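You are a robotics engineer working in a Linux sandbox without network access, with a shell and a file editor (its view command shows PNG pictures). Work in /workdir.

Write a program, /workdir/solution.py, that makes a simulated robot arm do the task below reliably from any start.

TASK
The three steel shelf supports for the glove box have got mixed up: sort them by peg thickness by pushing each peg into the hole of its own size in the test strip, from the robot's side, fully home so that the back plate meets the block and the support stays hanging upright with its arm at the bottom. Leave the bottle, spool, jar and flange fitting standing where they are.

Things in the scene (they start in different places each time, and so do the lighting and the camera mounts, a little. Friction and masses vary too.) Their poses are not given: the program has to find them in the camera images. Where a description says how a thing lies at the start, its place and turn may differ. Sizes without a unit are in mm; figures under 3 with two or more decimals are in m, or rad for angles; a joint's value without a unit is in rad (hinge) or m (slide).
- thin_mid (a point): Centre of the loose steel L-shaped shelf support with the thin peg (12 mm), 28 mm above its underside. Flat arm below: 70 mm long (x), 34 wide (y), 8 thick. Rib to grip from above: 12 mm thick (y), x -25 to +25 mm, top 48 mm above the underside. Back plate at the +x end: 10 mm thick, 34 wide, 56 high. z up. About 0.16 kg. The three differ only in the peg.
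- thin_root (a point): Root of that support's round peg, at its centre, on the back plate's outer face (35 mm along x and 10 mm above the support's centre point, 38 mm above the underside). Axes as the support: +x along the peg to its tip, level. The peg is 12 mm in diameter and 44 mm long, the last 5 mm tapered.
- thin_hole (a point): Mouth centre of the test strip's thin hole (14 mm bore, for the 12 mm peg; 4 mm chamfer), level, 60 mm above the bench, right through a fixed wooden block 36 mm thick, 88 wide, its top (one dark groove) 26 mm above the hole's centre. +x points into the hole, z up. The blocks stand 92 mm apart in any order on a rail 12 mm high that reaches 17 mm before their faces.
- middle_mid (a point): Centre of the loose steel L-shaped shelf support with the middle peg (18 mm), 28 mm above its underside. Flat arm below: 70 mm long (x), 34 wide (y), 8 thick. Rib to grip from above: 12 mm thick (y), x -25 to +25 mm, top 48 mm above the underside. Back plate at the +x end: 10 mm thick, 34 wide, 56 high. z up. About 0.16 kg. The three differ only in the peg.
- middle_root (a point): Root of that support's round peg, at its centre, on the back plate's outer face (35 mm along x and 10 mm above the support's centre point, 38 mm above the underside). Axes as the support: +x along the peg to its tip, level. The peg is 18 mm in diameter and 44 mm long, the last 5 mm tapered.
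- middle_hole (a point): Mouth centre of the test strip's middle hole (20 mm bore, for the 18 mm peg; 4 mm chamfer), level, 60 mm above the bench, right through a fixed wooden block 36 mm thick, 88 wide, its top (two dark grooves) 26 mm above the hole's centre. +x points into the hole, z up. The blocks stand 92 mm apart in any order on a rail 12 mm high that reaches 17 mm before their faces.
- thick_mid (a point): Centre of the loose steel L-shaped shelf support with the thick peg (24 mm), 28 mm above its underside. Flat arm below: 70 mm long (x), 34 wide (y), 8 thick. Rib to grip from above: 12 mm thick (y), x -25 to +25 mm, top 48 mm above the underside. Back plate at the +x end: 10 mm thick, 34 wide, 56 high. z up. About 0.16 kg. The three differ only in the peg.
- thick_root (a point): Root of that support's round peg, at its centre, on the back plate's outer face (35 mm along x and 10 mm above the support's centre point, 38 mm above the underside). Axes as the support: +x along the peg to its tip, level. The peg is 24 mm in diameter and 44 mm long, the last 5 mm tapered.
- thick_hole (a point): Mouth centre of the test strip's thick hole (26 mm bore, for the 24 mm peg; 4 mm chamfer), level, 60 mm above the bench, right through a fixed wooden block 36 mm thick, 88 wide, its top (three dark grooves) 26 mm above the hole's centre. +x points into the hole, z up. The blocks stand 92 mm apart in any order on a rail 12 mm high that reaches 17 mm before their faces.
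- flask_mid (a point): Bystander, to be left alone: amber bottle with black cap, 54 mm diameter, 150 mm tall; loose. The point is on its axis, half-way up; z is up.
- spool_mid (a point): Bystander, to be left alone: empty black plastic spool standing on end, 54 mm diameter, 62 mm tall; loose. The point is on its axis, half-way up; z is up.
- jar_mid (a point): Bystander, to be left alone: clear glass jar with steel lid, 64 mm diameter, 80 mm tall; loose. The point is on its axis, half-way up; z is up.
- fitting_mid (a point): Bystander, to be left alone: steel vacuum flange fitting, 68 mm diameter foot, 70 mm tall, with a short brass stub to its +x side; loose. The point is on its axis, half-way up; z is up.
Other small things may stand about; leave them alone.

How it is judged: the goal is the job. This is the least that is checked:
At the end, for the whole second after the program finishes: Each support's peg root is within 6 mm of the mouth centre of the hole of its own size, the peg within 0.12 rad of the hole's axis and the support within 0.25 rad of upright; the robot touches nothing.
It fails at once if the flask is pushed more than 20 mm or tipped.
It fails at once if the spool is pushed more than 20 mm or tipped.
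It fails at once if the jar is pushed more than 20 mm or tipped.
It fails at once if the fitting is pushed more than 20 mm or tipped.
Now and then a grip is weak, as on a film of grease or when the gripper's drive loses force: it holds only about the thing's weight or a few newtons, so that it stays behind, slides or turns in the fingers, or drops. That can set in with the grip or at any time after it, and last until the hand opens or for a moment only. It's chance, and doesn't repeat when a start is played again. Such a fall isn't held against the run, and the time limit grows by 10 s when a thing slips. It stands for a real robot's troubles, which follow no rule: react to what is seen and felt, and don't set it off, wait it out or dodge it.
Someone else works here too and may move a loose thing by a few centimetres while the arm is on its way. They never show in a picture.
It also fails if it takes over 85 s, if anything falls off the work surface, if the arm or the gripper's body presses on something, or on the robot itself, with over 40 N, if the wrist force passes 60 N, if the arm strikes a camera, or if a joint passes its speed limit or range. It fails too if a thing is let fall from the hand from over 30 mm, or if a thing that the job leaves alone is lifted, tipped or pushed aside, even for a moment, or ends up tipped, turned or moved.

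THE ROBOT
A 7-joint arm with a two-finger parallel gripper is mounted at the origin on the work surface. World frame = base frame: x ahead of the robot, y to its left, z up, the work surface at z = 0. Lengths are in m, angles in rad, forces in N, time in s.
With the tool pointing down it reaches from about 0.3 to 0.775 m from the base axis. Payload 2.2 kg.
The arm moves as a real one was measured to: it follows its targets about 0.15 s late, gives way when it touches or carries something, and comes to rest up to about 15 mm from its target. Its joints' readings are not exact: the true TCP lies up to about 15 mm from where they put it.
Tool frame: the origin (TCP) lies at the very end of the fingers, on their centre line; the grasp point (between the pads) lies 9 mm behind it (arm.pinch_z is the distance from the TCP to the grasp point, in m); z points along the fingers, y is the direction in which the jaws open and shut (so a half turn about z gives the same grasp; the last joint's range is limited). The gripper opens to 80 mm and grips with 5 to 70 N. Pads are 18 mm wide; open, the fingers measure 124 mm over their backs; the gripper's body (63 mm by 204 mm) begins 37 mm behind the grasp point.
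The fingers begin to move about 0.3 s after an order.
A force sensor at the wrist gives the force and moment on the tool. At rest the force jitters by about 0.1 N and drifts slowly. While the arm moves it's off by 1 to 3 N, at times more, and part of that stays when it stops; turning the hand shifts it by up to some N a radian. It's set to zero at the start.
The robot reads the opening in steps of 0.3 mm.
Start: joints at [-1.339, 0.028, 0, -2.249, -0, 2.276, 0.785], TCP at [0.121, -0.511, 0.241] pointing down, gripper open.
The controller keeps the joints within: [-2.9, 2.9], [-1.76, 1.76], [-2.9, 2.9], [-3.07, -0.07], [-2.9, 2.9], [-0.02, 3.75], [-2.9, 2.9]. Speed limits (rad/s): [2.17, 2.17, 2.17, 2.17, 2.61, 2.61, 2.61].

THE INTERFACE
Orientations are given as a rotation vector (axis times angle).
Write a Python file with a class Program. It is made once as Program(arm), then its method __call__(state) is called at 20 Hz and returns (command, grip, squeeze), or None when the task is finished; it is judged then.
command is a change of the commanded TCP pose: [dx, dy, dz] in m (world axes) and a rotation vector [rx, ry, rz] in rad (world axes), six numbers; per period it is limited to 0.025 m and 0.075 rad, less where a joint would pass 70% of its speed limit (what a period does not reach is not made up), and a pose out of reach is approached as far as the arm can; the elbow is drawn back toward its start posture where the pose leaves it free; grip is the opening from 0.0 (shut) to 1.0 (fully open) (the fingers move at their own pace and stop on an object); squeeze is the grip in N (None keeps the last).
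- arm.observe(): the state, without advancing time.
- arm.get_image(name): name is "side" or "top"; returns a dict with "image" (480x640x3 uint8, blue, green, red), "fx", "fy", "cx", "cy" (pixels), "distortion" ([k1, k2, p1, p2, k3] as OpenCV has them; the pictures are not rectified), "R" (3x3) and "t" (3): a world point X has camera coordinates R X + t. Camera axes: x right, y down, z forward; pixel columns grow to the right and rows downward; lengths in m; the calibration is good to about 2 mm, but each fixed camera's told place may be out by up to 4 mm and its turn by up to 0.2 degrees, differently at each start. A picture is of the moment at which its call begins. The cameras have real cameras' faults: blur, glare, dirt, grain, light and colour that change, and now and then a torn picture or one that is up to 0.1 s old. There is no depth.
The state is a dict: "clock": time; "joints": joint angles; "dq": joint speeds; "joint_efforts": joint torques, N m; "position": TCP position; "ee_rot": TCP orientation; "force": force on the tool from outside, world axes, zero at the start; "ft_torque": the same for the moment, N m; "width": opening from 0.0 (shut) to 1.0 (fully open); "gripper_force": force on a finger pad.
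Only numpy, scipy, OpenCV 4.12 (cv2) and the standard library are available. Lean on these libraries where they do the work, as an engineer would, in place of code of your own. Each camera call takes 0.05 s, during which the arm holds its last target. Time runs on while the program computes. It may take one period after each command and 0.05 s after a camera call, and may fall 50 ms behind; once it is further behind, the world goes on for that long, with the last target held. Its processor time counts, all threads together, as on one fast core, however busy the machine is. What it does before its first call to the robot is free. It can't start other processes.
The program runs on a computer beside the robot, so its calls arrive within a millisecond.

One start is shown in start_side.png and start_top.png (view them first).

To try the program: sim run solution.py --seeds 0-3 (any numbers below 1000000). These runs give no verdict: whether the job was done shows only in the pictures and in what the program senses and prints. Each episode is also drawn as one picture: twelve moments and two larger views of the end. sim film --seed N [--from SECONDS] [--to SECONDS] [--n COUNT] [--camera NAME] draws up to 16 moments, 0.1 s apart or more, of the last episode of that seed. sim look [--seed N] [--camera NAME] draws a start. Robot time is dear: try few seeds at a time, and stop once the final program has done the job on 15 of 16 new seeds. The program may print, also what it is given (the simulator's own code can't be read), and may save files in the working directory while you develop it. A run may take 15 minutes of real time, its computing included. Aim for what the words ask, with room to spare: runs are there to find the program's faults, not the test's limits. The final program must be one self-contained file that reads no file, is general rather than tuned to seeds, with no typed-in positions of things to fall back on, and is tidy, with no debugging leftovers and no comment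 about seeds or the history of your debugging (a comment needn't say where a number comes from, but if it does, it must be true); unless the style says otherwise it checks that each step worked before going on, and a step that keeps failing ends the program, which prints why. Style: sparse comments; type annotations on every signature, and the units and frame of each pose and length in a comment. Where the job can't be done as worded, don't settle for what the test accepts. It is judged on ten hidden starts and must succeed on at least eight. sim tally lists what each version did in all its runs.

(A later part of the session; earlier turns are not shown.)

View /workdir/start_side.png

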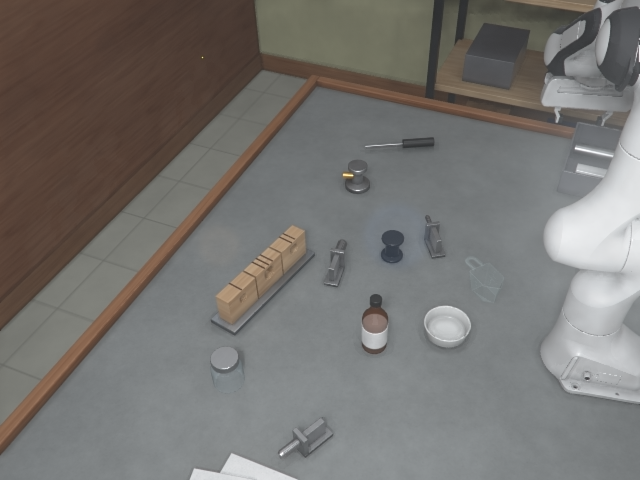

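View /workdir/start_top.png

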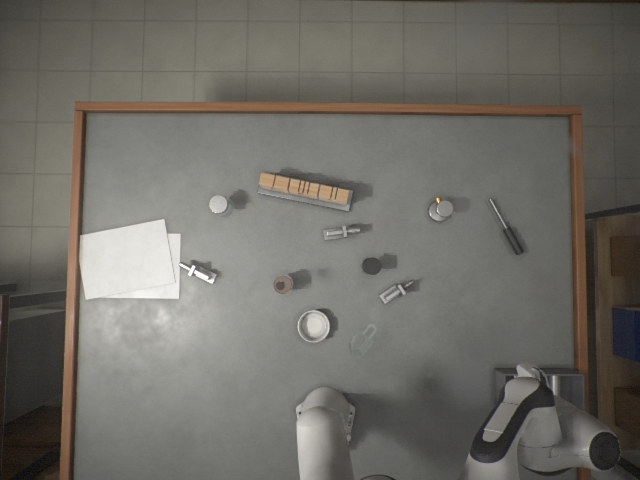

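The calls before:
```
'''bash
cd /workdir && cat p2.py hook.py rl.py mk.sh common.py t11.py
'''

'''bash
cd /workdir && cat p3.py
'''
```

```text


# ---------------------------------------------------------------- planning

OPENING, RELEASE_OPENING = 0.044, 0.022  # m
PEG_LENGTH = PEG_TIP - PEG_ROOT
TRAVEL_Z = 0.178  # TCP height at which the empty hand clears everything, m
CARRY_HEIGHTS = (0.108, 0.175)  # of the support's underside, m; the last clears everything
SPEED, TURN_SPEED = 0.40, 1.3  # m/s, rad/s
AMPLE_GAP, FAIR_GAP, LEAST_GAP = 0.018, 0.009, 0.001  # m
# Ways into a hole: how far before its mouth the peg's tip starts (m), and at what slant in plan (rad).
ENTRIES = [(0.010, 0.0), (0.005, 0.0)] + [(0.006, sign * slant) for slant in (0.18, 0.32, 0.46) for sign in (1, -1)]


def room(origins: Array, axes: Array, boxes: Array, balls: Array) -> Array:
    """For each pose of the boxes, the least gap to the balls, m."""
    reach = np.linalg.norm(np.abs(boxes[..., :2]).max((0, 1))) + 0.05
    near = balls[np.linalg.norm(balls[:, :2] - origins[:, None, :2], axis=-1).min(0) < reach + balls[:, 3]]
    local = (near[:, :3] - origins[:, None]).astype(np.float32) @ axes.astype(np.float32)
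    return (box_distance(local, boxes) - near[:, 3]).min(1, initial=0.05)


def hand_room(poses: Array, opening: float, balls: Array) -> Array:
    return room(poses[:, :3], tool_axes(poses), np.vstack([HAND_BOXES, finger_boxes(opening)]), balls)


def support_room(places: Array, balls: Array) -> Array:
    return room(places[:, :3], turn(places[:, 3]), SUPPORT_SOLID, balls)


def hand_at(places: Array, grips: Array) -> Array:
    """Hand poses for supports' places. A grip is the TCP's x, z (m), pitch and yaw (rad) in the support's frame."""
    x, y, z, yaw = np.moveaxis(places, -1, 0)
    ahead, up, pitch, twist = np.moveaxis(grips, -1, 0)
    return np.stack(np.broadcast_arrays(x + ahead * np.cos(yaw), y + ahead * np.sin(yaw), z + up, yaw + twist, pitch), -1)


def place_of(poses: Array, grips: Array) -> Array:
    """The inverse of hand_at."""
    x, y, z, yaw, _ = np.moveaxis(poses, -1, 0)
    ahead, up, _, twist = np.moveaxis(grips, -1, 0)
    return np.stack([x - ahead * np.cos(yaw - twist), y - ahead * np.sin(yaw - twist), z - up, yaw - twist], -1)


def raised(pose: Array, height: Any) -> Array:
    return pose + np.multiply.outer(height, np.eye(pose.shape[-1])[2])


def at_height(pose: Array, z: float) -> Array:
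    return raised(pose, z - pose[2])


def joint_7(pose: Array) -> Array:
    """Roughly the last joint's angle for hand poses."""
    return np.pi / 4 + np.arctan2(pose[..., 1], pose[..., 0]) - pose[..., 3]


def duration(start: Array, end: Array) -> Array:
    """The least time for straight moves between hand poses, s."""
    turning = np.maximum(np.linalg.norm(end[..., 3:] - start[..., 3:], axis=-1), np.abs(joint_7(end) - joint_7(start)) / 1.25)
    return np.maximum(np.linalg.norm(end[..., :3] - start[..., :3], axis=-1) / SPEED, turning / TURN_SPEED)


@dataclass
class Way:
    """A support's way into a hole; depths are those of the peg's tip beyond the mouth, m."""
    home: Array  # place
    standoff: float  # m
    slant: float  # rad

    def place(self, depth: Any) -> Array:
        """The support's places at given depths; the slant fades as the bore takes the peg."""
        depth = np.asarray(depth, float)
        allowed = 0.0011 / np.maximum(depth - 0.008, 1e-4) * np.clip((0.036 - depth) / 0.016, 0, 1)
        yaw = self.home[3] + np.clip(self.slant, -allowed, allowed)
        x, y, z = to_world(self.home, np.array([PEG_ROOT + 0.004, 0, 0]))
        behind = PEG_TIP + 0.004 - depth
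        return np.stack(np.broadcast_arrays(x - behind * np.cos(yaw), y - behind * np.sin(yaw), z, yaw), -1)

    def depth(self, place: Array) -> float:
        tip = to_world(place, np.array([PEG_TIP, 0, 0]))
        return (tip - self.home[:3]) @ turn(self.home[3])[:, 0] - PEG_ROOT


def rib_grips() -> Array:
    """Grips on the rib that miss the back plate. A twisted one turns the support straight as it closes."""
    grips = np.array(list(itertools.product((0.007, 0.0, -0.007, -0.014), (0.029, 0.034), (0, -0.13, 0.13, -0.26, 0.26),
                                            (0, -0.15, 0.15, -0.3, 0.3, -0.45, 0.45, -0.6, 0.6, -0.75, 0.75))))
    poses = hand_at(np.zeros(4), grips)
    plate = np.array([[0.025, y, z, 0] for y in np.linspace(-0.017, 0.017, 9) for z in (0.03, 0.056)])
    gaps = [room(poses[:, :3], tool_axes(poses), finger_boxes(opening), plate) for opening in (OPENING, 0.03)]
    return grips[np.minimum(*gaps) > 0.006]


RIB_GRIPS = rib_grips()


def merit(gap: Array) -> Array:
    return np.minimum(gap, AMPLE_GAP) + 2 * np.minimum(gap, FAIR_GAP)


def pick_room(place: Array, grips: Array, balls: Array) -> Array:
    """Clearance of the open hand on its way down, and of the support if the grip turns it, m."""
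    poses = hand_at(place, grips)
    gaps = [hand_room(raised(poses, height), OPENING, balls) for height in (0, 0.03)]
    swung = place_of(poses, grips * [1, 1, 1, 0])
    swing = np.minimum(*(support_room(raised(swung, height), balls) for height in (0, 0.02)))
    return np.minimum.reduce([*gaps, np.where(grips[:, 3] != 0, swing - 0.003, 0.05)])


def best_entries(scene: Scene, support: Thing, grips: Array) -> tuple[Array, Array]:
    """For each grip the index of the best way into the support's hole, and its clearance in m."""
    home, loose, strip = scene.home(support), scene.obstacles(support, scene.strip), scene.strip.balls()
    final = hand_at(home, grips)
    seated = np.minimum(hand_room(final, RELEASE_OPENING, loose), 2 * room(final[:, :3], tool_axes(final), HAND_BOXES, strip))
    gaps = []
    for standoff, slant in ENTRIES:
        places = Way(home, standoff, slant).place([-standoff, 0.006, 0.012, 0.017, 0.024])
        places = np.vstack([places, raised(places[0], np.array([0.025, 0.05]))])
        poses = hand_at(places[:, None], grips).reshape(-1, 5)
        hand = hand_room(poses, RIB, np.vstack([loose, strip])).reshape(len(places), -1).min(0)
        gaps.append(np.minimum(np.minimum(hand, seated), support_room(places, loose).min() + 0.002))
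        if gaps[0][np.abs(grips[:, :3] - RIB_GRIPS[0, :3]).sum(1).argmin()] >= AMPLE_GAP:
            break
    cost = np.array([0.3 * (0.01 - standoff) + 0.012 * abs(slant) for standoff, slant in ENTRIES[:len(gaps)]])
    best = (merit(np.array(gaps)) - cost[:, None]).argmax(0)
    return best, np.array(gaps)[best, np.arange(len(grips))]


@dataclass
class Grasp:
    pose: Array  # the hand's, when it closes
    grip: Array  # once closed
    twisted: bool
    gap: float  # the least clearance at the pick and at the hole, m


def unwound(place: Array, grip: Array, now: Array) -> Array:
    """The place with its yaw a whole number of turns off, to suit the last joint's range and the hand's pose now."""
    options = place + np.outer(np.arange(-3, 4), [0, 0, 0, 2 * np.pi])
    poses = hand_at(options, grip)
    return options[np.argmin(100 * np.maximum(np.abs(joint_7(poses)) - 2.72, 0) + duration(now, poses))]


def plan_grasp(scene: Scene, support: Thing, now: Array) -> Grasp:
    """The plainest grasp with room both where the support stands and at its hole."""
    held = RIB_GRIPS * [1, 1, 1, 0]
    distinct, which = np.unique(held, axis=0, return_inverse=True)
    at_hole = best_entries(scene, support, distinct)[1][which]
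    at_pick = pick_room(support.place, RIB_GRIPS, scene.obstacles(support))
    oddness = np.abs(RIB_GRIPS - RIB_GRIPS[0]) @ [0.25, 0.2, 0.012, 0.02] + 0.004 * (RIB_GRIPS[:, 0] < -0.01)
    if support.place[2] > 0:
        at_hole, oddness = at_pick, oddness + np.abs(RIB_GRIPS[:, 3])
    best = np.argmax(merit(np.minimum(at_pick, at_hole)) + 0.5 * (merit(at_pick) + merit(at_hole)) - 1.5 * oddness)
    options = []
    for halves in range(-4, 5):
        sign = (-1) ** halves
        pose = hand_at(support.place, RIB_GRIPS[best] * [1, 1, sign, 1] + [0, 0, 0, np.pi * halves])
        grip = held[best] * [1, 1, sign, 1] + [0, 0, 0, np.pi * (halves % 2)]
        end = hand_at(unwound(scene.home(support), grip, pose), grip)
        beyond = max(abs(joint_7(pose)), abs(joint_7(end)) + 0.3 * (at_hole[best] < AMPLE_GAP), 2.72) - 2.72
        options.append((100 * beyond + duration(now, pose) + 1.5 * duration(pose, end), pose, grip))
    _, pose, grip = min(options, key=lambda option: option[0])
    return Grasp(pose, grip, RIB_GRIPS[best, 3] != 0, float(min(at_pick[best], at_hole[best])))


def plan_carry(start: Array, end: Array, grip: Array, balls: Array) -> Array:
    """Hand poses that take a held support from above one place to above another, as low as the way allows."""
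    def route_room(route: Array) -> Array:
        legs = [np.linspace(a, b, 2 + int(duration(a, b) / 0.07)) for a, b in zip(route, route[1:])]
        poses = np.vstack(legs)
        gaps = np.minimum(hand_room(poses, RIB, balls), support_room(place_of(poses, grip), balls))
        along = np.r_[0, np.cumsum(duration(poses[:-1], poses[1:]))]
        needed = np.minimum(gaps[0] + 0.03 * along, gaps[-1] + 0.03 * (along[-1] - along))
        return (gaps - np.clip(needed - 0.002, 0.004, 0.022)).min()

    a, b = hand_at(start, grip), hand_at(end, grip)
    vias = [(a + b) / 2] + [np.r_[x, y, 0, yaw, a[4]] for x in np.arange(0.40, 0.68, 0.065) for y in np.arange(-0.3, 0.31, 0.075)
                            for yaw in (a[3], (a[3] + b[3]) / 2, b[3])]
    routes = np.array([[at_height(p, z + grip[1]) for p in (a, via, b)] for z in CARRY_HEIGHTS for via in vias])
    cost = duration(routes[:, :-1], routes[:, 1:]).sum(1) + 14 * routes[:, 0, 2]
    highest = routes[-len(vias)]
    cheaper = np.flatnonzero(cost < cost[-len(vias)])
    return next((r for r in routes[cheaper[np.argsort(cost[cheaper])]][:90] if route_room(r) >= 0), highest)


import pickle, time, traceback
np.set_printoptions(precision=1, suppress=True, linewidth=200)
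Base = Program
class Spy:
    def __init__(s, arm): s.arm = arm; s.frames = []; s.pinch_z = arm.pinch_z
    def get_image(s, n):
        f = s.arm.get_image(n); s.frames.append((n, f)); return f
    def observe(s): return s.arm.observe()
class Program(Base):
    def __init__(s, arm):
        super().__init__(Spy(arm)); s.log = []; s.looks = []; s.tag = ''; s.text=[]
    def say(s, t):
        s.text.append(t); super().say(t)
    def look(s, count=1):
        v = super().look(count)
        s.looks.append(dict(tag=s.tag, st=s.robot.state, n=len(s.arm.frames), count=count, tool=s.robot.tool(), pose=s.robot.pose(), est=s.robot.calibration.estimate.copy(), rows=len(s.robot.calibration.rows), grip=getattr(s, 'g', None), places=[t.place.copy() for t in s.scene.others(None)], sup=getattr(s,'cur',None)))
        return v
    def survey(s):
        yield from super().survey()
        o = sorted(s.scene.odds.values()); s.say(f'strip {s.scene.strip.place*1e3} holes {s.scene.holes} margin {o[-1]-o[-2]:.1f} ' + ' '.join(f'{s.scene.size(t)}:{t.place*1e3}' for t in s.scene.supports))
    def approach(s, sup, grasp):
        s.tag = 'pick'; s.cur=s.scene.supports.index(sup); s.say(f'pick {s.scene.size(sup)} gap {grasp.gap*1e3:.0f} grip {grasp.grip*1e3} twist {wrap(2*(grasp.pose[3]-sup.place[3]))/2:.2f}')
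        return (yield from super().approach(sup, grasp))
    def close(s, sup, grasp):
        g = yield from super().close(sup, grasp); s.tag = 'held'; s.g = g.copy()
        s.say(f'  gripped {g*1e3} w {s.robot.width()*1e3:.1f} F {s.robot.state["gripper_force"]:.0f}'); return g
    def push(s, *a):
        s.say(f'  insert {a[0].standoff} {a[0].slant}'); r = yield from super().push(*a)
        d = s.debug_insert; s.say(f'  reached {d[0]*1e3:.1f} tip {d[1]*1e3-[0,0,0]} give {d[2]*1e3} F {d[3]}'); return r
    def inspect(s):
        s.tag = 'inspect'; return (yield from super().inspect())
    def recover(s, *a):
        s.tag = 'recover'; return (yield from super().recover(*a))
    def __call__(s, st):
        try: r = super().__call__(st)
        except Exception: traceback.print_exc(); r = None
        s.log.append((st, s.robot.reference.copy(), s.robot.pose(), s.robot.zero.copy(), s.robot.holding))
        s.cmds=getattr(s,'cmds',[])+[(s.robot.target_position.copy(),s.robot.target_turn.as_rotvec())]
        if r is None or st['clock'] > 92:
            fr = [(n, {**f, 'image': cv2.imencode('.png', f['image'], [cv2.IMWRITE_PNG_COMPRESSION, 1])[1]}) for n, f in s.arm.frames]
            name = '/workdir/runs/r%d.pkl' % (time.time_ns() // 10**6 % 10**8); print(name, 'weak', [round(l[0]['clock'],1) for l in s.log if l[4] and l[0]['gripper_force']<45][::8], s.robot.calibration.estimate[:9]*1e3)
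            pickle.dump(dict(frames=fr, log=s.log, looks=s.looks, shifts=s.scene.shifts, text=s.text, cmds=s.cmds, scores=[t.score for t in s.scene.others(None)]), open(name, 'wb')); return None
        return r
import pickle,glob,sys,time
from core import *
np.set_printoptions(precision=1,suppress=True,linewidth=220)
def load(f):
    d=pickle.load(open(f,'rb'))
    for n,fr in d['frames']: fr['image']=cv2.imdecode(fr['image'],1)
    return d
def views(d,L,blank=True):
    fr=d['frames'][L['n']-2*L['count']:L['n']]
    vs=[View([f for n,f in fr if n==name],s) for name,s in zip(('top','side'),d['shifts'])]
    if blank:
        for v in vs: v.blank(arm_solids(L['st']['joints'],*L['tool'],L['st']['width']*.08))
    return vs
def pic(v,p,pts=None,s=90,f=2):
    im=np.clip(v.undistort(v.image),0,255).astype(np.uint8); c=v.project(np.array(p)).round()
    im[(cv2.morphologyEx(v.clear,cv2.MORPH_GRADIENT,np.ones((2,2),np.uint8))>0)]=(255,128,0)
    im=cv2.resize(cv2.getRectSubPix(im,(2*s,2*s),tuple(c-.5)),None,fx=f,fy=f,interpolation=cv2.INTER_CUBIC)
    if pts is not None:
        for q in (v.project(pts)-c+s+.5)*f-.5: cv2.circle(im,(int(round(q[0])),int(round(q[1]))),0,(0,0,255),-1)
    return im
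def trace(d,a,b,k=2):
    for st,ref,pose,z,h in d['log'][::k]:
        if a<=st['clock']<=b: print('%.2f'%st['clock'],ref*1e3,(pose-ref)*1e3,st['force']-z,'%.1f %.0f'%(st['width']*80,st['gripper_force']))
cd /workdir; cat p1.py p2.py p3.py > core.py; cat core.py hook.py > dev.py
import pickle,glob,numpy as np,cv2
F=sorted(glob.glob('/workdir/data/cap_*.pkl'))
def load(i): return pickle.load(open(F[i],'rb'))
from common import *
import core as p1,sys
from core import *
import time
np.set_printoptions(precision=2,suppress=True,linewidth=200)
ALL=pickle.load(open('data/all.pkl','rb'));LAB=pickle.load(open('data/lab_true.pkl','rb'))
X=[];SC=[]
for i in range(40):
  d=load(i)
  for fr in (slice(0,3),slice(2,5)):
    t=time.process_time()
    views=[View(d[n][fr],np.zeros(3)) for n in ('top','side')]; t1=time.process_time()
    sc=Scene(views); t2=time.process_time()
    idx=[int(np.argmin([np.hypot(*(s.place[:2]-ALL[i][3][j][:2])) for s in sc.supports])) for j in LAB[i]]
    err=[np.hypot(*(sc.supports[k].place[:2]-ALL[i][3][j][:2]))*1e3 for k,j in zip(idx,LAB[i])]
    eb=[np.hypot(*(b.place[:2]-ALL[i][2][b.name][:2]))*1e3 for b in sc.bystanders]
    if max(err+eb)>2.5 or i<2 or sc.holes!=ALL[i][1]: print(i,np.array(err),np.array(eb),(sc.strip.place[[0,1,3]]-ALL[i][0])*1e3,sc.holes==ALL[i][1],t1-t,t2-t1)
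    X.append([sum(peg_features(v,sc.supports[k].place) for v in views) for k in idx])
  sc.odds={s:float(all(s[k]==j for j,k in enumerate(idx))) for s in SIZINGS}
  SC.append(sc)

X=np.array(X)
from t10 import train
for lam in (.3,.1,.03):
  w,Z=train(X,lam); M=[]
  for i in range(40):
    w1,_=train(np.delete(X,[2*i,2*i+1],0),lam); M+=list(-(Z[2*i:2*i+2,1:]@w1).max(1))
  print(np.sort(M)[:10],np.argsort(M)[:6]//2,np.median(M)); print(w[:13].round(1).tolist(),(w[:13]+w[13:]).round(1).tolist())
```

```text


# ---------------------------------------------------------------- motion

PERIOD = 0.05  # s
SQUEEZE = 60.0  # N
LAG_PERIODS = 4
# Per joint, fitted to logged moves: how much later than the average it follows (s), and its dead band (rad).
EXTRA_LAG = np.array([-0.03, 0.0, -0.02, 0.005, 0.01, 0.05, 0.0])
DEAD_BAND = np.array([0.001, 0.0065, 0.001, 0.005, 0.007, 0.012, 0.003])


class Slipped(Setback):
    """The support has left the fingers."""


class WeakGrip(Setback):
    """The fingers press with much less than the ordered force."""


class Robot:
    """Makes the calibrated TCP follow a reference hand pose, and watches force and grip."""

    def __init__(self, arm: Any, state: dict) -> None:
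        self.arm, self.state = arm, state
        self.calibration: Optional[Calibration] = None
        self.target_position, self.target_turn = np.array(state["position"]), Rotation.from_rotvec(state["ee_rot"])
        self.reference = np.r_[state["position"], 0, 0]
        self.reference = self.pose()
        self.history = deque([self.reference] * LAG_PERIODS, LAG_PERIODS)
        self.trim, self.heading, self.pace = np.zeros(6), np.zeros(7), 0.0
        self.opening, self.squeeze, self.holding = OPENING, SQUEEZE, False
        self.forces: deque[Array] = deque([np.zeros(3)], 4)
        self.zero = np.zeros(3)

    def tool(self) -> tuple[Array, Array]:
        if self.calibration is None:
            return self.state["position"], Rotation.from_rotvec(self.state["ee_rot"]).as_matrix()
        return self.calibration.tool(self.state)

    def pose(self) -> Array:
        position, axes = self.tool()
        yaw = self.reference[3] + wrap(np.arctan2(axes[1, 0], axes[0, 0]) - self.reference[3])
        return np.r_[position, yaw, -np.arcsin(axes[2, 0])]

    def error(self, pose: Array) -> Array:
        """The shift (m) and turn (rad) in world axes from the TCP to a hand pose."""
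        position, axes = self.tool()
        return np.r_[pose[:3] - position, Rotation.from_matrix(tool_axes(pose) @ axes.T).as_rotvec()]

    def width(self) -> float:
        return self.state["width"] * FULL_OPENING

    def force(self) -> Array:
        return self.state["force"] - self.zero

    def tare(self) -> None:
        self.zero = np.mean(self.forces, 0)

    def step(self, reference: Array, gain: float = 0.0, free: Array = np.eye(3)) -> Steps:
        """One period; gain trims the following error, in position only within the projection free."""
        error = self.error(self.history[0])
        self.trim += gain * np.r_[np.clip(free @ error[:3], -0.004, 0.004), np.clip(error[3:], -0.02, 0.02)]
        axes, frames = tool_axes(reference), joint_frames(self.state["joints"])
        jacobian = np.vstack([np.cross(frames[:, :3, 2], self.state["position"] - frames[:, :3, 3]).T, frames[:, :3, 2].T])
        travel = np.r_[reference[:3] - self.reference[:3], Rotation.from_matrix(axes @ tool_axes(self.reference).T).as_rotvec()]
        moved = np.linalg.pinv(jacobian, 0.02) @ travel
        # After a fast move the arm coasts through its dead band, and what was trimmed elsewhere no longer holds.
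        self.pace = max(0.95 * self.pace, np.linalg.norm(travel[:3]) / PERIOD)
        fast = np.clip((self.pace - 0.07) / 0.08, 0, 1)
        self.trim *= 1 - 0.15 * np.clip(np.linalg.norm(travel[:2]) / 0.005, 0, 1)
        self.heading = np.clip(self.heading + moved / 0.001, 0.7 * fast - 1, 1 - 0.7 * fast)
        offset = self.trim + jacobian @ (DEAD_BAND * self.heading + EXTRA_LAG * moved / PERIOD)
        position, true_axes = self.tool()
        offset += np.r_[self.state["position"] - position,
                        (Rotation.from_rotvec(self.state["ee_rot"]) * Rotation.from_matrix(true_axes.T)).as_rotvec()]
        shift = reference[:3] + offset[:3] - self.target_position
        twist = (Rotation.from_rotvec(offset[3:]) * Rotation.from_matrix(axes) * self.target_turn.inv()).as_rotvec()
        shift, twist = (v * min(1, limit / (np.linalg.norm(v) + 1e-12)) for v, limit in ((shift, 0.0245), (twist, 0.074)))
        self.target_position, self.target_turn = self.target_position + shift, Rotation.from_rotvec(twist) * self.target_turn
        self.reference = reference
        self.history.append(reference)
        yield np.r_[shift, twist], self.opening / FULL_OPENING, self.squeeze
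        self.forces.append(self.state["force"])
        if self.holding and self.width() < RIB - 0.004:
            self.holding = False
            raise Slipped("it slipped out of the fingers")

    def wait(self, seconds: float, gain: float = 0.0) -> Steps:
        for _ in range(round(seconds / PERIOD)):
            yield from self.step(self.reference, gain)

    def halt(self) -> None:
        """Makes the present pose the reference."""
        self.reference = self.pose()
        self.history.extend([self.reference] * LAG_PERIODS)

    def relax(self, lean: Array) -> None:
        """Stops pressing on things, but for a lean (world, m)."""
        self.reference = np.r_[self.pose()[:3] + lean, self.reference[3:]]
        self.history.extend([self.reference] * LAG_PERIODS)
        self.trim[:3], self.heading[:] = 0, 0

    def move(self, *poses: Array, speed: float = SPEED, limit: float = 25.0, least_grip: float = 0.0) -> Steps:
        """Moves through hand poses; stops if the wrist force passes limit or the grip falls under least_grip (N)."""
        route = np.array([self.reference, *poses])
        times = np.maximum(duration(route[:-1], route[1:]), np.linalg.norm(np.diff(route[:, :3], axis=0), axis=1) / speed)
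        times = np.r_[0, np.cumsum(times + 1e-6)]
        ramp = int(np.clip(3 + 8 * times[-1], 3, 8))
        clock = np.linspace(0, times[-1], int(np.ceil(times[-1] / PERIOD)) + 1)
        path = np.array([np.interp(clock, times, column) for column in route.T]).T
        path = ndimage.uniform_filter1d(np.pad(path, ((ramp, ramp), (0, 0)), "edge"), ramp, 0, mode="nearest")
        for pose in path[ramp // 2 + 1:len(path) - ramp // 2]:
            upright = np.linalg.norm(pose[:2] - self.history[0][:2]) < 0.002 and abs(pose[3] - self.history[0][3]) < 0.02
            yield from self.step(pose, 0.12 * upright, np.diag([1, 1, 0.7 * (speed < 0.13)]))
            if self.state["gripper_force"] < least_grip:
                raise WeakGrip("the grip is weak")
            if np.linalg.norm(self.force()) > limit:
                self.halt()
                raise Setback("the hand met something on its way")
        self.reference = route[-1]

    def settle(self, tolerance: float, patience: float = 0.7) -> Steps:
        """Trims until the TCP rests within tolerance (m) of the reference, for at most patience seconds."""
        for tick in range(round(patience / PERIOD)):
            yield from self.step(self.reference, 0.16 * (tick >= 2))
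            error = np.linalg.norm(self.error(self.reference) * [1, 1, 1, 0.07, 0.07, 0.07])
            if tick >= 2 and error < tolerance and self.still():
                break

    def still(self) -> bool:
        return np.abs(self.state["dq"][:6]).max() < 0.04 and abs(self.state["dq"][6]) < 0.1

    def lower(self, floor: float) -> Steps:
        """Sinks to the TCP height floor (m) or until stopped, gripping lightly so that a tilted load can right itself."""
        self.tare()
        while self.force()[2] < 6 and self.reference[2] > floor:
            near = self.reference[2] < floor + 0.04
            self.squeeze = 10.0 if near else self.squeeze
            yield from self.step(raised(self.reference, -0.003 if near else -0.007))
        yield from self.wait(0.15)
        self.relax(np.zeros(3))

    def set_opening(self, opening: float) -> Steps:
        """Opens the fingers, or closes them until they stop."""
        self.opening, self.holding = opening, False
        widths = deque([self.width()], 4)
        for tick in range(36):
            yield from self.step(self.reference)
            widths.append(self.width())
            if abs(self.width() - opening) < 0.002 or (tick > 10 and np.ptp(widths) < 0.0004):
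                break

    def pictures(self, shifts: Array, count: int) -> list[View]:
        """The top and the side view; the state becomes that of their moment."""
        top, side = [], []
        for _ in range(count):
            top.append(self.arm.get_image("top"))
            self.state = self.arm.observe()
            side.append(self.arm.get_image("side"))
        return [View(top, shifts[0]), View(side, shifts[1])]


# ---------------------------------------------------------------- the job

PUSH = 14.0  # N
MOST_TRIES = 5
SLIDES = np.arange(-0.008, 0.018, 0.003)  # how far a support may sit forward of where it was gripped, m
# Where to try the peg, across and above the expected mouth, m.
PROBES = ((0, 0), (0, 0.004), (0, -0.004), (0.005, 0), (-0.005, 0))


class Program:
    def __init__(self, arm: Any) -> None:
        self.arm = arm
        self.robot: Optional[Robot] = None
        self.placed: set[Thing] = set()
        self.lost: dict[Thing, Array] = {}  # with the world x, y where each was last known, m
        self.touched, self.standing_z = False, 0.0  # the TCP's height (m) when the held support stood on the bench
        self.steps = self.run()

    def __call__(self, state: dict) -> Optional[tuple]:
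        self.robot = self.robot or Robot(self.arm, state)
        self.robot.state = state
        return next(self.steps, None)

    def say(self, text: str) -> None:
        print(f"{self.robot.state['clock']:5.1f} s: {text}")

    def label(self, support: Thing) -> str:
        return f"the {NAMES[self.scene.size(support)]} support"

    def run(self) -> Steps:
        try:
            yield from self.survey()
            yield from self.sort()
            self.say("all three supports hang in their holes")
        except Setback as reason:
            self.say(f"giving up: {reason}")

    def survey(self) -> Steps:
        for attempt in range(3):
            try:
                views = self.robot.pictures(np.zeros((2, 3)), 3)
                self.scene = Scene(views)
                self.robot.calibration = Calibration(views, raised(self.scene.strip.place[:3], BLOCK_TOP))
                return
            except Setback:
                if attempt == 2:
                    raise
                yield from self.robot.wait(0.3)

    def sort(self) -> Steps:
        failures = dict.fromkeys(self.scene.supports, 0)
        while True:
            if len(self.placed) == 3:
                yield from self.inspect()
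            while self.lost:
                yield from self.recover(*self.lost.popitem())
            if len(self.placed) == 3:
                return
            support, grasp = self.choose()
            failures[support] += 1
            if failures[support] > MOST_TRIES:
                raise Setback(f"{self.label(support)} failed {MOST_TRIES} times")
            try:
                grasp = yield from self.approach(support, grasp)
                yield from self.reseat(support, grasp) if support.place[2] > 0 else self.deliver(support, grasp)
                yield from self.release(support)
                self.say(f"{self.label(support)} is home")
            except Setback as reason:
                self.say(f"{self.label(support)}: {reason}")
                yield from self.let_go(support)

    def choose(self) -> tuple[Thing, Grasp]:
        """The thinnest support with room to work, so that a peg taken for too thin shows by not going in."""
        plans = []
        for support in sorted(set(self.scene.supports) - self.placed, key=self.scene.size):
            plans.append((support, plan_grasp(self.scene, support, self.robot.reference)))
            if plans[-1][1].gap >= FAIR_GAP + 0.004:
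                break
        support, grasp = max(plans, key=lambda plan: plan[1].gap)
        if grasp.gap < LEAST_GAP:
            raise Setback(f"there is no room to bring {self.label(support)} home without touching something else")
        return support, grasp

    def look(self, count: int = 1) -> list[View]:
        """Takes pictures, improves the calibration with them, and blanks the robot out."""
        robot = self.robot
        views = robot.pictures(self.scene.shifts, count)
        if np.abs(robot.state["dq"]).max() < 0.2:
            robot.calibration.update(views, robot.state)
        solids = arm_solids(robot.state["joints"], *robot.tool(), robot.width())
        for view in views:
            view.blank(solids)
        return views

    def follow(self, views: Sequence[View], near: Array, within: float, skip: Optional[Thing] = None) -> bool:
        """Updates the loose things on the bench within a distance (m) of a place; true if any has been moved."""
        moved = False
        for thing in self.scene.others(skip)[1:]:
            if thing.place[2] == 0 and np.linalg.norm(thing.place[:2] - near[:2]) < within:
                before = thing.place
                self.scene.follow(views, thing)
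                moved |= np.linalg.norm((thing.place - before) * [1, 1, 1, 0.06]) > 0.005
        return moved

    def approach(self, support: Thing, grasp: Grasp) -> Steps:
        """Brings the open fingers around the rib, looking twice on the way for things that were moved."""
        robot = self.robot
        robot.opening, self.touched = OPENING, False
        for height, speed, tolerance, within in ((TRAVEL_Z, SPEED, 0.008, np.inf), (0.10, 0.2, 0.015, 0.2)):
            yield from robot.move(at_height(grasp.pose, height), speed=speed)
            yield from robot.settle(tolerance, 0.8 if height == TRAVEL_Z else 0.3)
            before = support.place
            if self.follow(self.look(), support.place, within):
                self.say("something has been moved")
                grasp = plan_grasp(self.scene, support, robot.reference)
                if grasp.gap < LEAST_GAP or height != TRAVEL_Z:
                    raise Setback("the grasp has to be planned afresh")
                yield from robot.move(at_height(grasp.pose, height))
            else:
                grasp.pose[:4] += support.place - before
        if not robot.calibration.seen():
            raise Setback("the cameras have not made out the wrist")
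        robot.tare()
        self.touched = True
        yield from robot.move(grasp.pose, speed=0.10, limit=8)
        return grasp

    def close(self, support: Thing, grasp: Grasp) -> Steps:
        """Closes on the rib and returns the grip as it turned out."""
        robot = self.robot
        yield from robot.settle(0.003, 0.5)
        robot.squeeze = SQUEEZE
        yield from robot.set_opening(0.0)
        if abs(robot.width() - RIB) > 0.002:
            raise Setback("the fingers did not close on the rib")
        robot.holding = True
        pose, heading = robot.pose(), turn(support.place[3])[:, 0]
        self.standing_z = pose[2]
        return np.r_[(pose[:3] - support.place[:3]) @ heading, pose[2] - support.place[2], pose[4], grasp.grip[3]]

    def lift(self, support: Thing, grasp: Grasp) -> Steps:
        """Picks the support up, gripping anew if the fingers lose their force, and returns the grip."""
        robot = self.robot
        for _ in range(3):
            grip = yield from self.close(support, grasp)
            try:
                yield from robot.move(at_height(robot.reference, CARRY_HEIGHTS[0] + grip[1]), speed=0.2, least_grip=SQUEEZE / 4)
                return grip
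            except WeakGrip:
                self.say("the grip is weak: gripping anew")
                yield from robot.move(grasp.pose, speed=0.10, limit=12)
                yield from robot.set_opening(RELEASE_OPENING)
        raise Setback("the grip stays weak")

    def deliver(self, support: Thing, grasp: Grasp) -> Steps:
        grip = yield from self.lift(support, grasp)
        while True:
            way, grip = yield from self.carry(support, grip, grasp.twisted)
            if (yield from self.insert(support, way, grip)):
                return
            self.scene.rule_out(support)
            self.say(f"the peg is too thick for that hole: it must be {self.label(support)}")

    def reseat(self, support: Thing, grasp: Grasp) -> Steps:
        """Pushes a support on that hangs part of the way in its hole."""
        grip = yield from self.close(support, grasp)
        way = Way(unwound(self.scene.home(support), grip, self.robot.reference), 0.0, 0.0)
        if not (yield from self.push(way, grip, way.depth(support.place))):
            self.robot.holding = False
            raise Setback("it is stuck in its hole")

    def way_in(self, support: Thing, grip: Array) -> tuple[Way, float]:
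        best, gap = best_entries(self.scene, support, grip[None])
        return Way(unwound(self.scene.home(support), grip, self.robot.reference), *ENTRIES[best[0]]), gap[0]

    def carry(self, support: Thing, grip: Array, twisted: bool) -> Steps:
        """Takes the support to the mouth of its hole; returns the way in and the grip as last seen."""
        robot = self.robot
        way, _ = self.way_in(support, grip)
        route = plan_carry(place_of(robot.reference, grip), way.place(-way.standoff), grip, self.scene.obstacles(support))
        if route[0, 2] > robot.reference[2] + 0.005:
            yield from robot.move(route[0], speed=0.25)
        yield from robot.move(*route[1:])
        yield from robot.settle(0.008)
        views = self.look()
        self.follow(views, way.home, 0.22, support)
        seen = self.check_grip(views, grip, twisted)
        way, gap = self.way_in(support, seen)
        start = hand_at(way.place(-way.standoff), seen)
        if np.abs(start - robot.reference)[[0, 1, 3]].max() > 0.003:
            yield from robot.move(at_height(start, robot.reference[2]), speed=0.1)
        if gap < -0.002:
            raise Setback("there is no room at its hole with this grip")
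        robot.tare()
        yield from robot.move(start, speed=0.12 if gap >= FAIR_GAP else 0.07, limit=9)
        return way, seen

    def check_grip(self, views: Sequence[View], grip: Array, loose: bool) -> Array:
        """The grip, corrected if the support sits further along; raises if it has sunk or turned in the fingers."""
        place, pinch = place_of(self.robot.pose(), grip), np.array([grip[0], 0, grip[1] + self.arm.pinch_z])
        _, _, expected = fit_tilted(views, support_model, place, pinch, [0], [0.0012] * 3, 1)
        along = [fit_tilted(views, support_model, np.r_[to_world(place, np.array([x, 0, 0])), place[3]], pinch, [0], [0.0012] * 3, 1)
                 for x in SLIDES]
        index = int(np.argmax([score for _, _, score in along]))
        slide, level = SLIDES[index] + along[index][0][0], along[index][2]
        shift, pitch, best = fit_tilted(views, support_model, place, pinch, np.arange(-0.3, 0.9, 0.1), [0.003, 0, 0.003], 4)
        self.say(f"  held {expected:.2f} level {level:.2f} {slide*1e3:.1f} best {best:.2f} {shift*1e3} {pitch:.2f}")
        if best > max(1.25 * level, level + 0.06):
            raise Setback("it has shifted in the fingers")
        return grip - [slide, 0, 0, 0] if level > expected + (0.02 if loose else 0.05) else grip

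    def insert(self, support: Thing, way: Way, grip: Array) -> Steps:
        """Tries the peg at and around the mouth until it is home; false if it must be thicker than it looked."""
        robot = self.robot
        for tries, probe in enumerate(PROBES):
            if tries == 2 and self.scene.may_be_thicker(support):
                return False
            probing = Way(np.r_[to_world(way.home, np.array([0, *probe])), way.home[3]], way.standoff, way.slant)
            if tries:
                yield from robot.move(hand_at(probing.place(-way.standoff), grip), speed=0.05)
            yield from robot.settle(0.002, 0.6)
            if (yield from self.push(probing, grip, -way.standoff)):
                return True
            self.say(f"{self.label(support)} does not go in")
            depths = np.linspace(way.depth(place_of(robot.pose(), grip)), -way.standoff, 5)
            yield from robot.move(*hand_at(probing.place(depths), grip), speed=0.05, limit=40)
            yield from robot.settle(0.004, 0.4)
            grip = self.check_grip(self.look(), grip, True)
        raise Setback("the peg does not find the hole")

    def push(self, way: Way, grip: Array, depth: float) -> Steps:
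        """Pushes the peg on from a depth (m) until it stops, yielding sideways; true if it is then home."""
        robot = self.robot
        inward = turn(way.home[3])[:, 0]
        sideways = np.eye(3) - np.outer(inward, inward)
        robot.tare()
        give, stalled, reached = np.zeros(3), 0, deque([-1.0], 4)
        while stalled < 3 and depth < PEG_LENGTH + 0.045:
            force = robot.force()
            push, lateral = -force @ inward, sideways @ force
            reached.append(way.depth(place_of(robot.pose(), grip)))
            stalled = stalled + 1 if push > PUSH - 3 and np.ptp(reached) < 0.0008 else 0
            pace = 0.04 if reached[-1] > (0.02 if way.slant else 0.006) else 0.022
            depth += PERIOD * pace * np.clip((PUSH - push) / 5, -1, 1)
            give += 0.00008 * lateral * max(0, 1 - 1.5 / (np.linalg.norm(lateral) + 1e-9))
            untouched = reached[-1] < 0.004 and np.linalg.norm(force) < 2.5
            lead = np.clip(depth - reached[-1] - 0.008, 0, None)  # the slant follows the peg, not the push
            pose = hand_at(way.place(depth - lead), grip) + np.r_[give + lead * inward, 0, 0]
            yield from robot.step(pose, 0.15 * untouched, sideways)
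        self.debug_insert = (reached[-1], robot.pose()[:3] - hand_at(way.place(reached[-1]), grip)[:3], give, force)
        robot.relax(0.001 * inward)
        return reached[-1] > PEG_LENGTH - 0.007

    def release(self, support: Thing) -> Steps:
        """Lets go of a support that is home, and draws the fingers back from its plate as they rise."""
        robot = self.robot
        self.scene.seat(support)
        self.placed.add(support)
        yield from robot.set_opening(RELEASE_OPENING)
        back = robot.reference - np.r_[0.008 * turn(support.place[3])[:, 0], 0, 0]
        yield from robot.move(raised(back, 0.004), at_height(back, TRAVEL_Z), speed=0.22, limit=40)

    def let_go(self, support: Thing) -> Steps:
        """Frees the hand after a setback, first standing the support on the bench if it is still held."""
        robot = self.robot
        if self.touched and support not in self.placed:
            self.lost[support] = robot.pose()[:2]
        if robot.holding:
            robot.holding = False
            yield from robot.lower(self.standing_z - 0.002)
        yield from robot.set_opening(max(robot.width() + 0.008, RELEASE_OPENING))
        yield from robot.move(at_height(robot.reference, max(TRAVEL_Z, robot.reference[2])), speed=0.22, limit=40)

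    def hanging(self, views: Sequence[View], support: Thing) -> tuple[float, float]:
        """How far the support's peg root stands out of its hole (m), and the score of its hanging there."""
        home, fits = self.scene.home(support), []
        for out in np.arange(0.002, 0.036, 0.008):
            place = np.r_[to_world(home, np.array([-out, 0, -0.002])), home[3]]
            shift, _, score = fit_tilted(views, hung_model, place, np.array([PEG_ROOT, 0, PEG_Z]),
                                         [-0.09] if out < 0.01 else [-0.1, -0.18], [0.002, 0.001, 0.001], 2)
            fits.append((out - shift[0], score))
        return max(fits, key=lambda f: f[1])

    def recover(self, support: Thing, near: Array) -> Steps:
        """Finds a support again, on the bench or in its hole, first around a world x, y (m) and then anywhere."""
        scene = self.scene
        for window in ((near - 0.11, near + 0.11), WORKSPACE):
            if window is WORKSPACE:
                yield from self.step_aside()
            yield from self.robot.settle(0.01, 0.4)
            views = self.look(3)
            place, score = Search(views, *window).find(support_model, ALL_YAWS, scene.others(support), 6)[0]
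            out, hung = self.hanging(views, support)
            self.say(f"  found {place*1e3} {score:.2f} was {support.score:.2f}; hung {out*1e3:.1f} {hung:.2f}")
            if hung > score:
                home = scene.home(support)
                place, score = np.r_[to_world(home, np.array([-out, 0, -0.003])), home[3]], hung
            support.place = place
            if score > (0.62 if window is WORKSPACE else 0.75) * support.score and share_in_sight(views, support) > 0.6:
                return
        raise Setback(f"{self.label(support)} is not standing upright anywhere in sight")

    def step_aside(self) -> Steps:
        """Takes the arm to where it hides neither the strip nor the place it was over."""
        robot = self.robot
        pose = np.r_[0.36, 0.3 if robot.reference[1] < -0.2 else -0.3, 0.22, robot.reference[3], 0]
        pose[3] += joint_7(pose) - np.clip(joint_7(pose), -2.5, 2.5)
        yield from robot.move(pose)

    def inspect(self) -> Steps:
        """Checks by sight that every support hangs fully home."""
        yield from self.step_aside()
        yield from self.robot.settle(0.01)
        views = self.look(3)
        for support in self.scene.supports:
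            out, score = self.hanging(views, support)
            self.say(f"  {self.label(support)} out {out*1e3:.1f} score {score:.2f} was {support.score:.2f}")
            if out > 0.008 or score < 0.4 * support.score:
                self.say(f"{self.label(support)} does not look home")
                self.placed.discard(support)
                self.lost[support] = support.place[:2]
```

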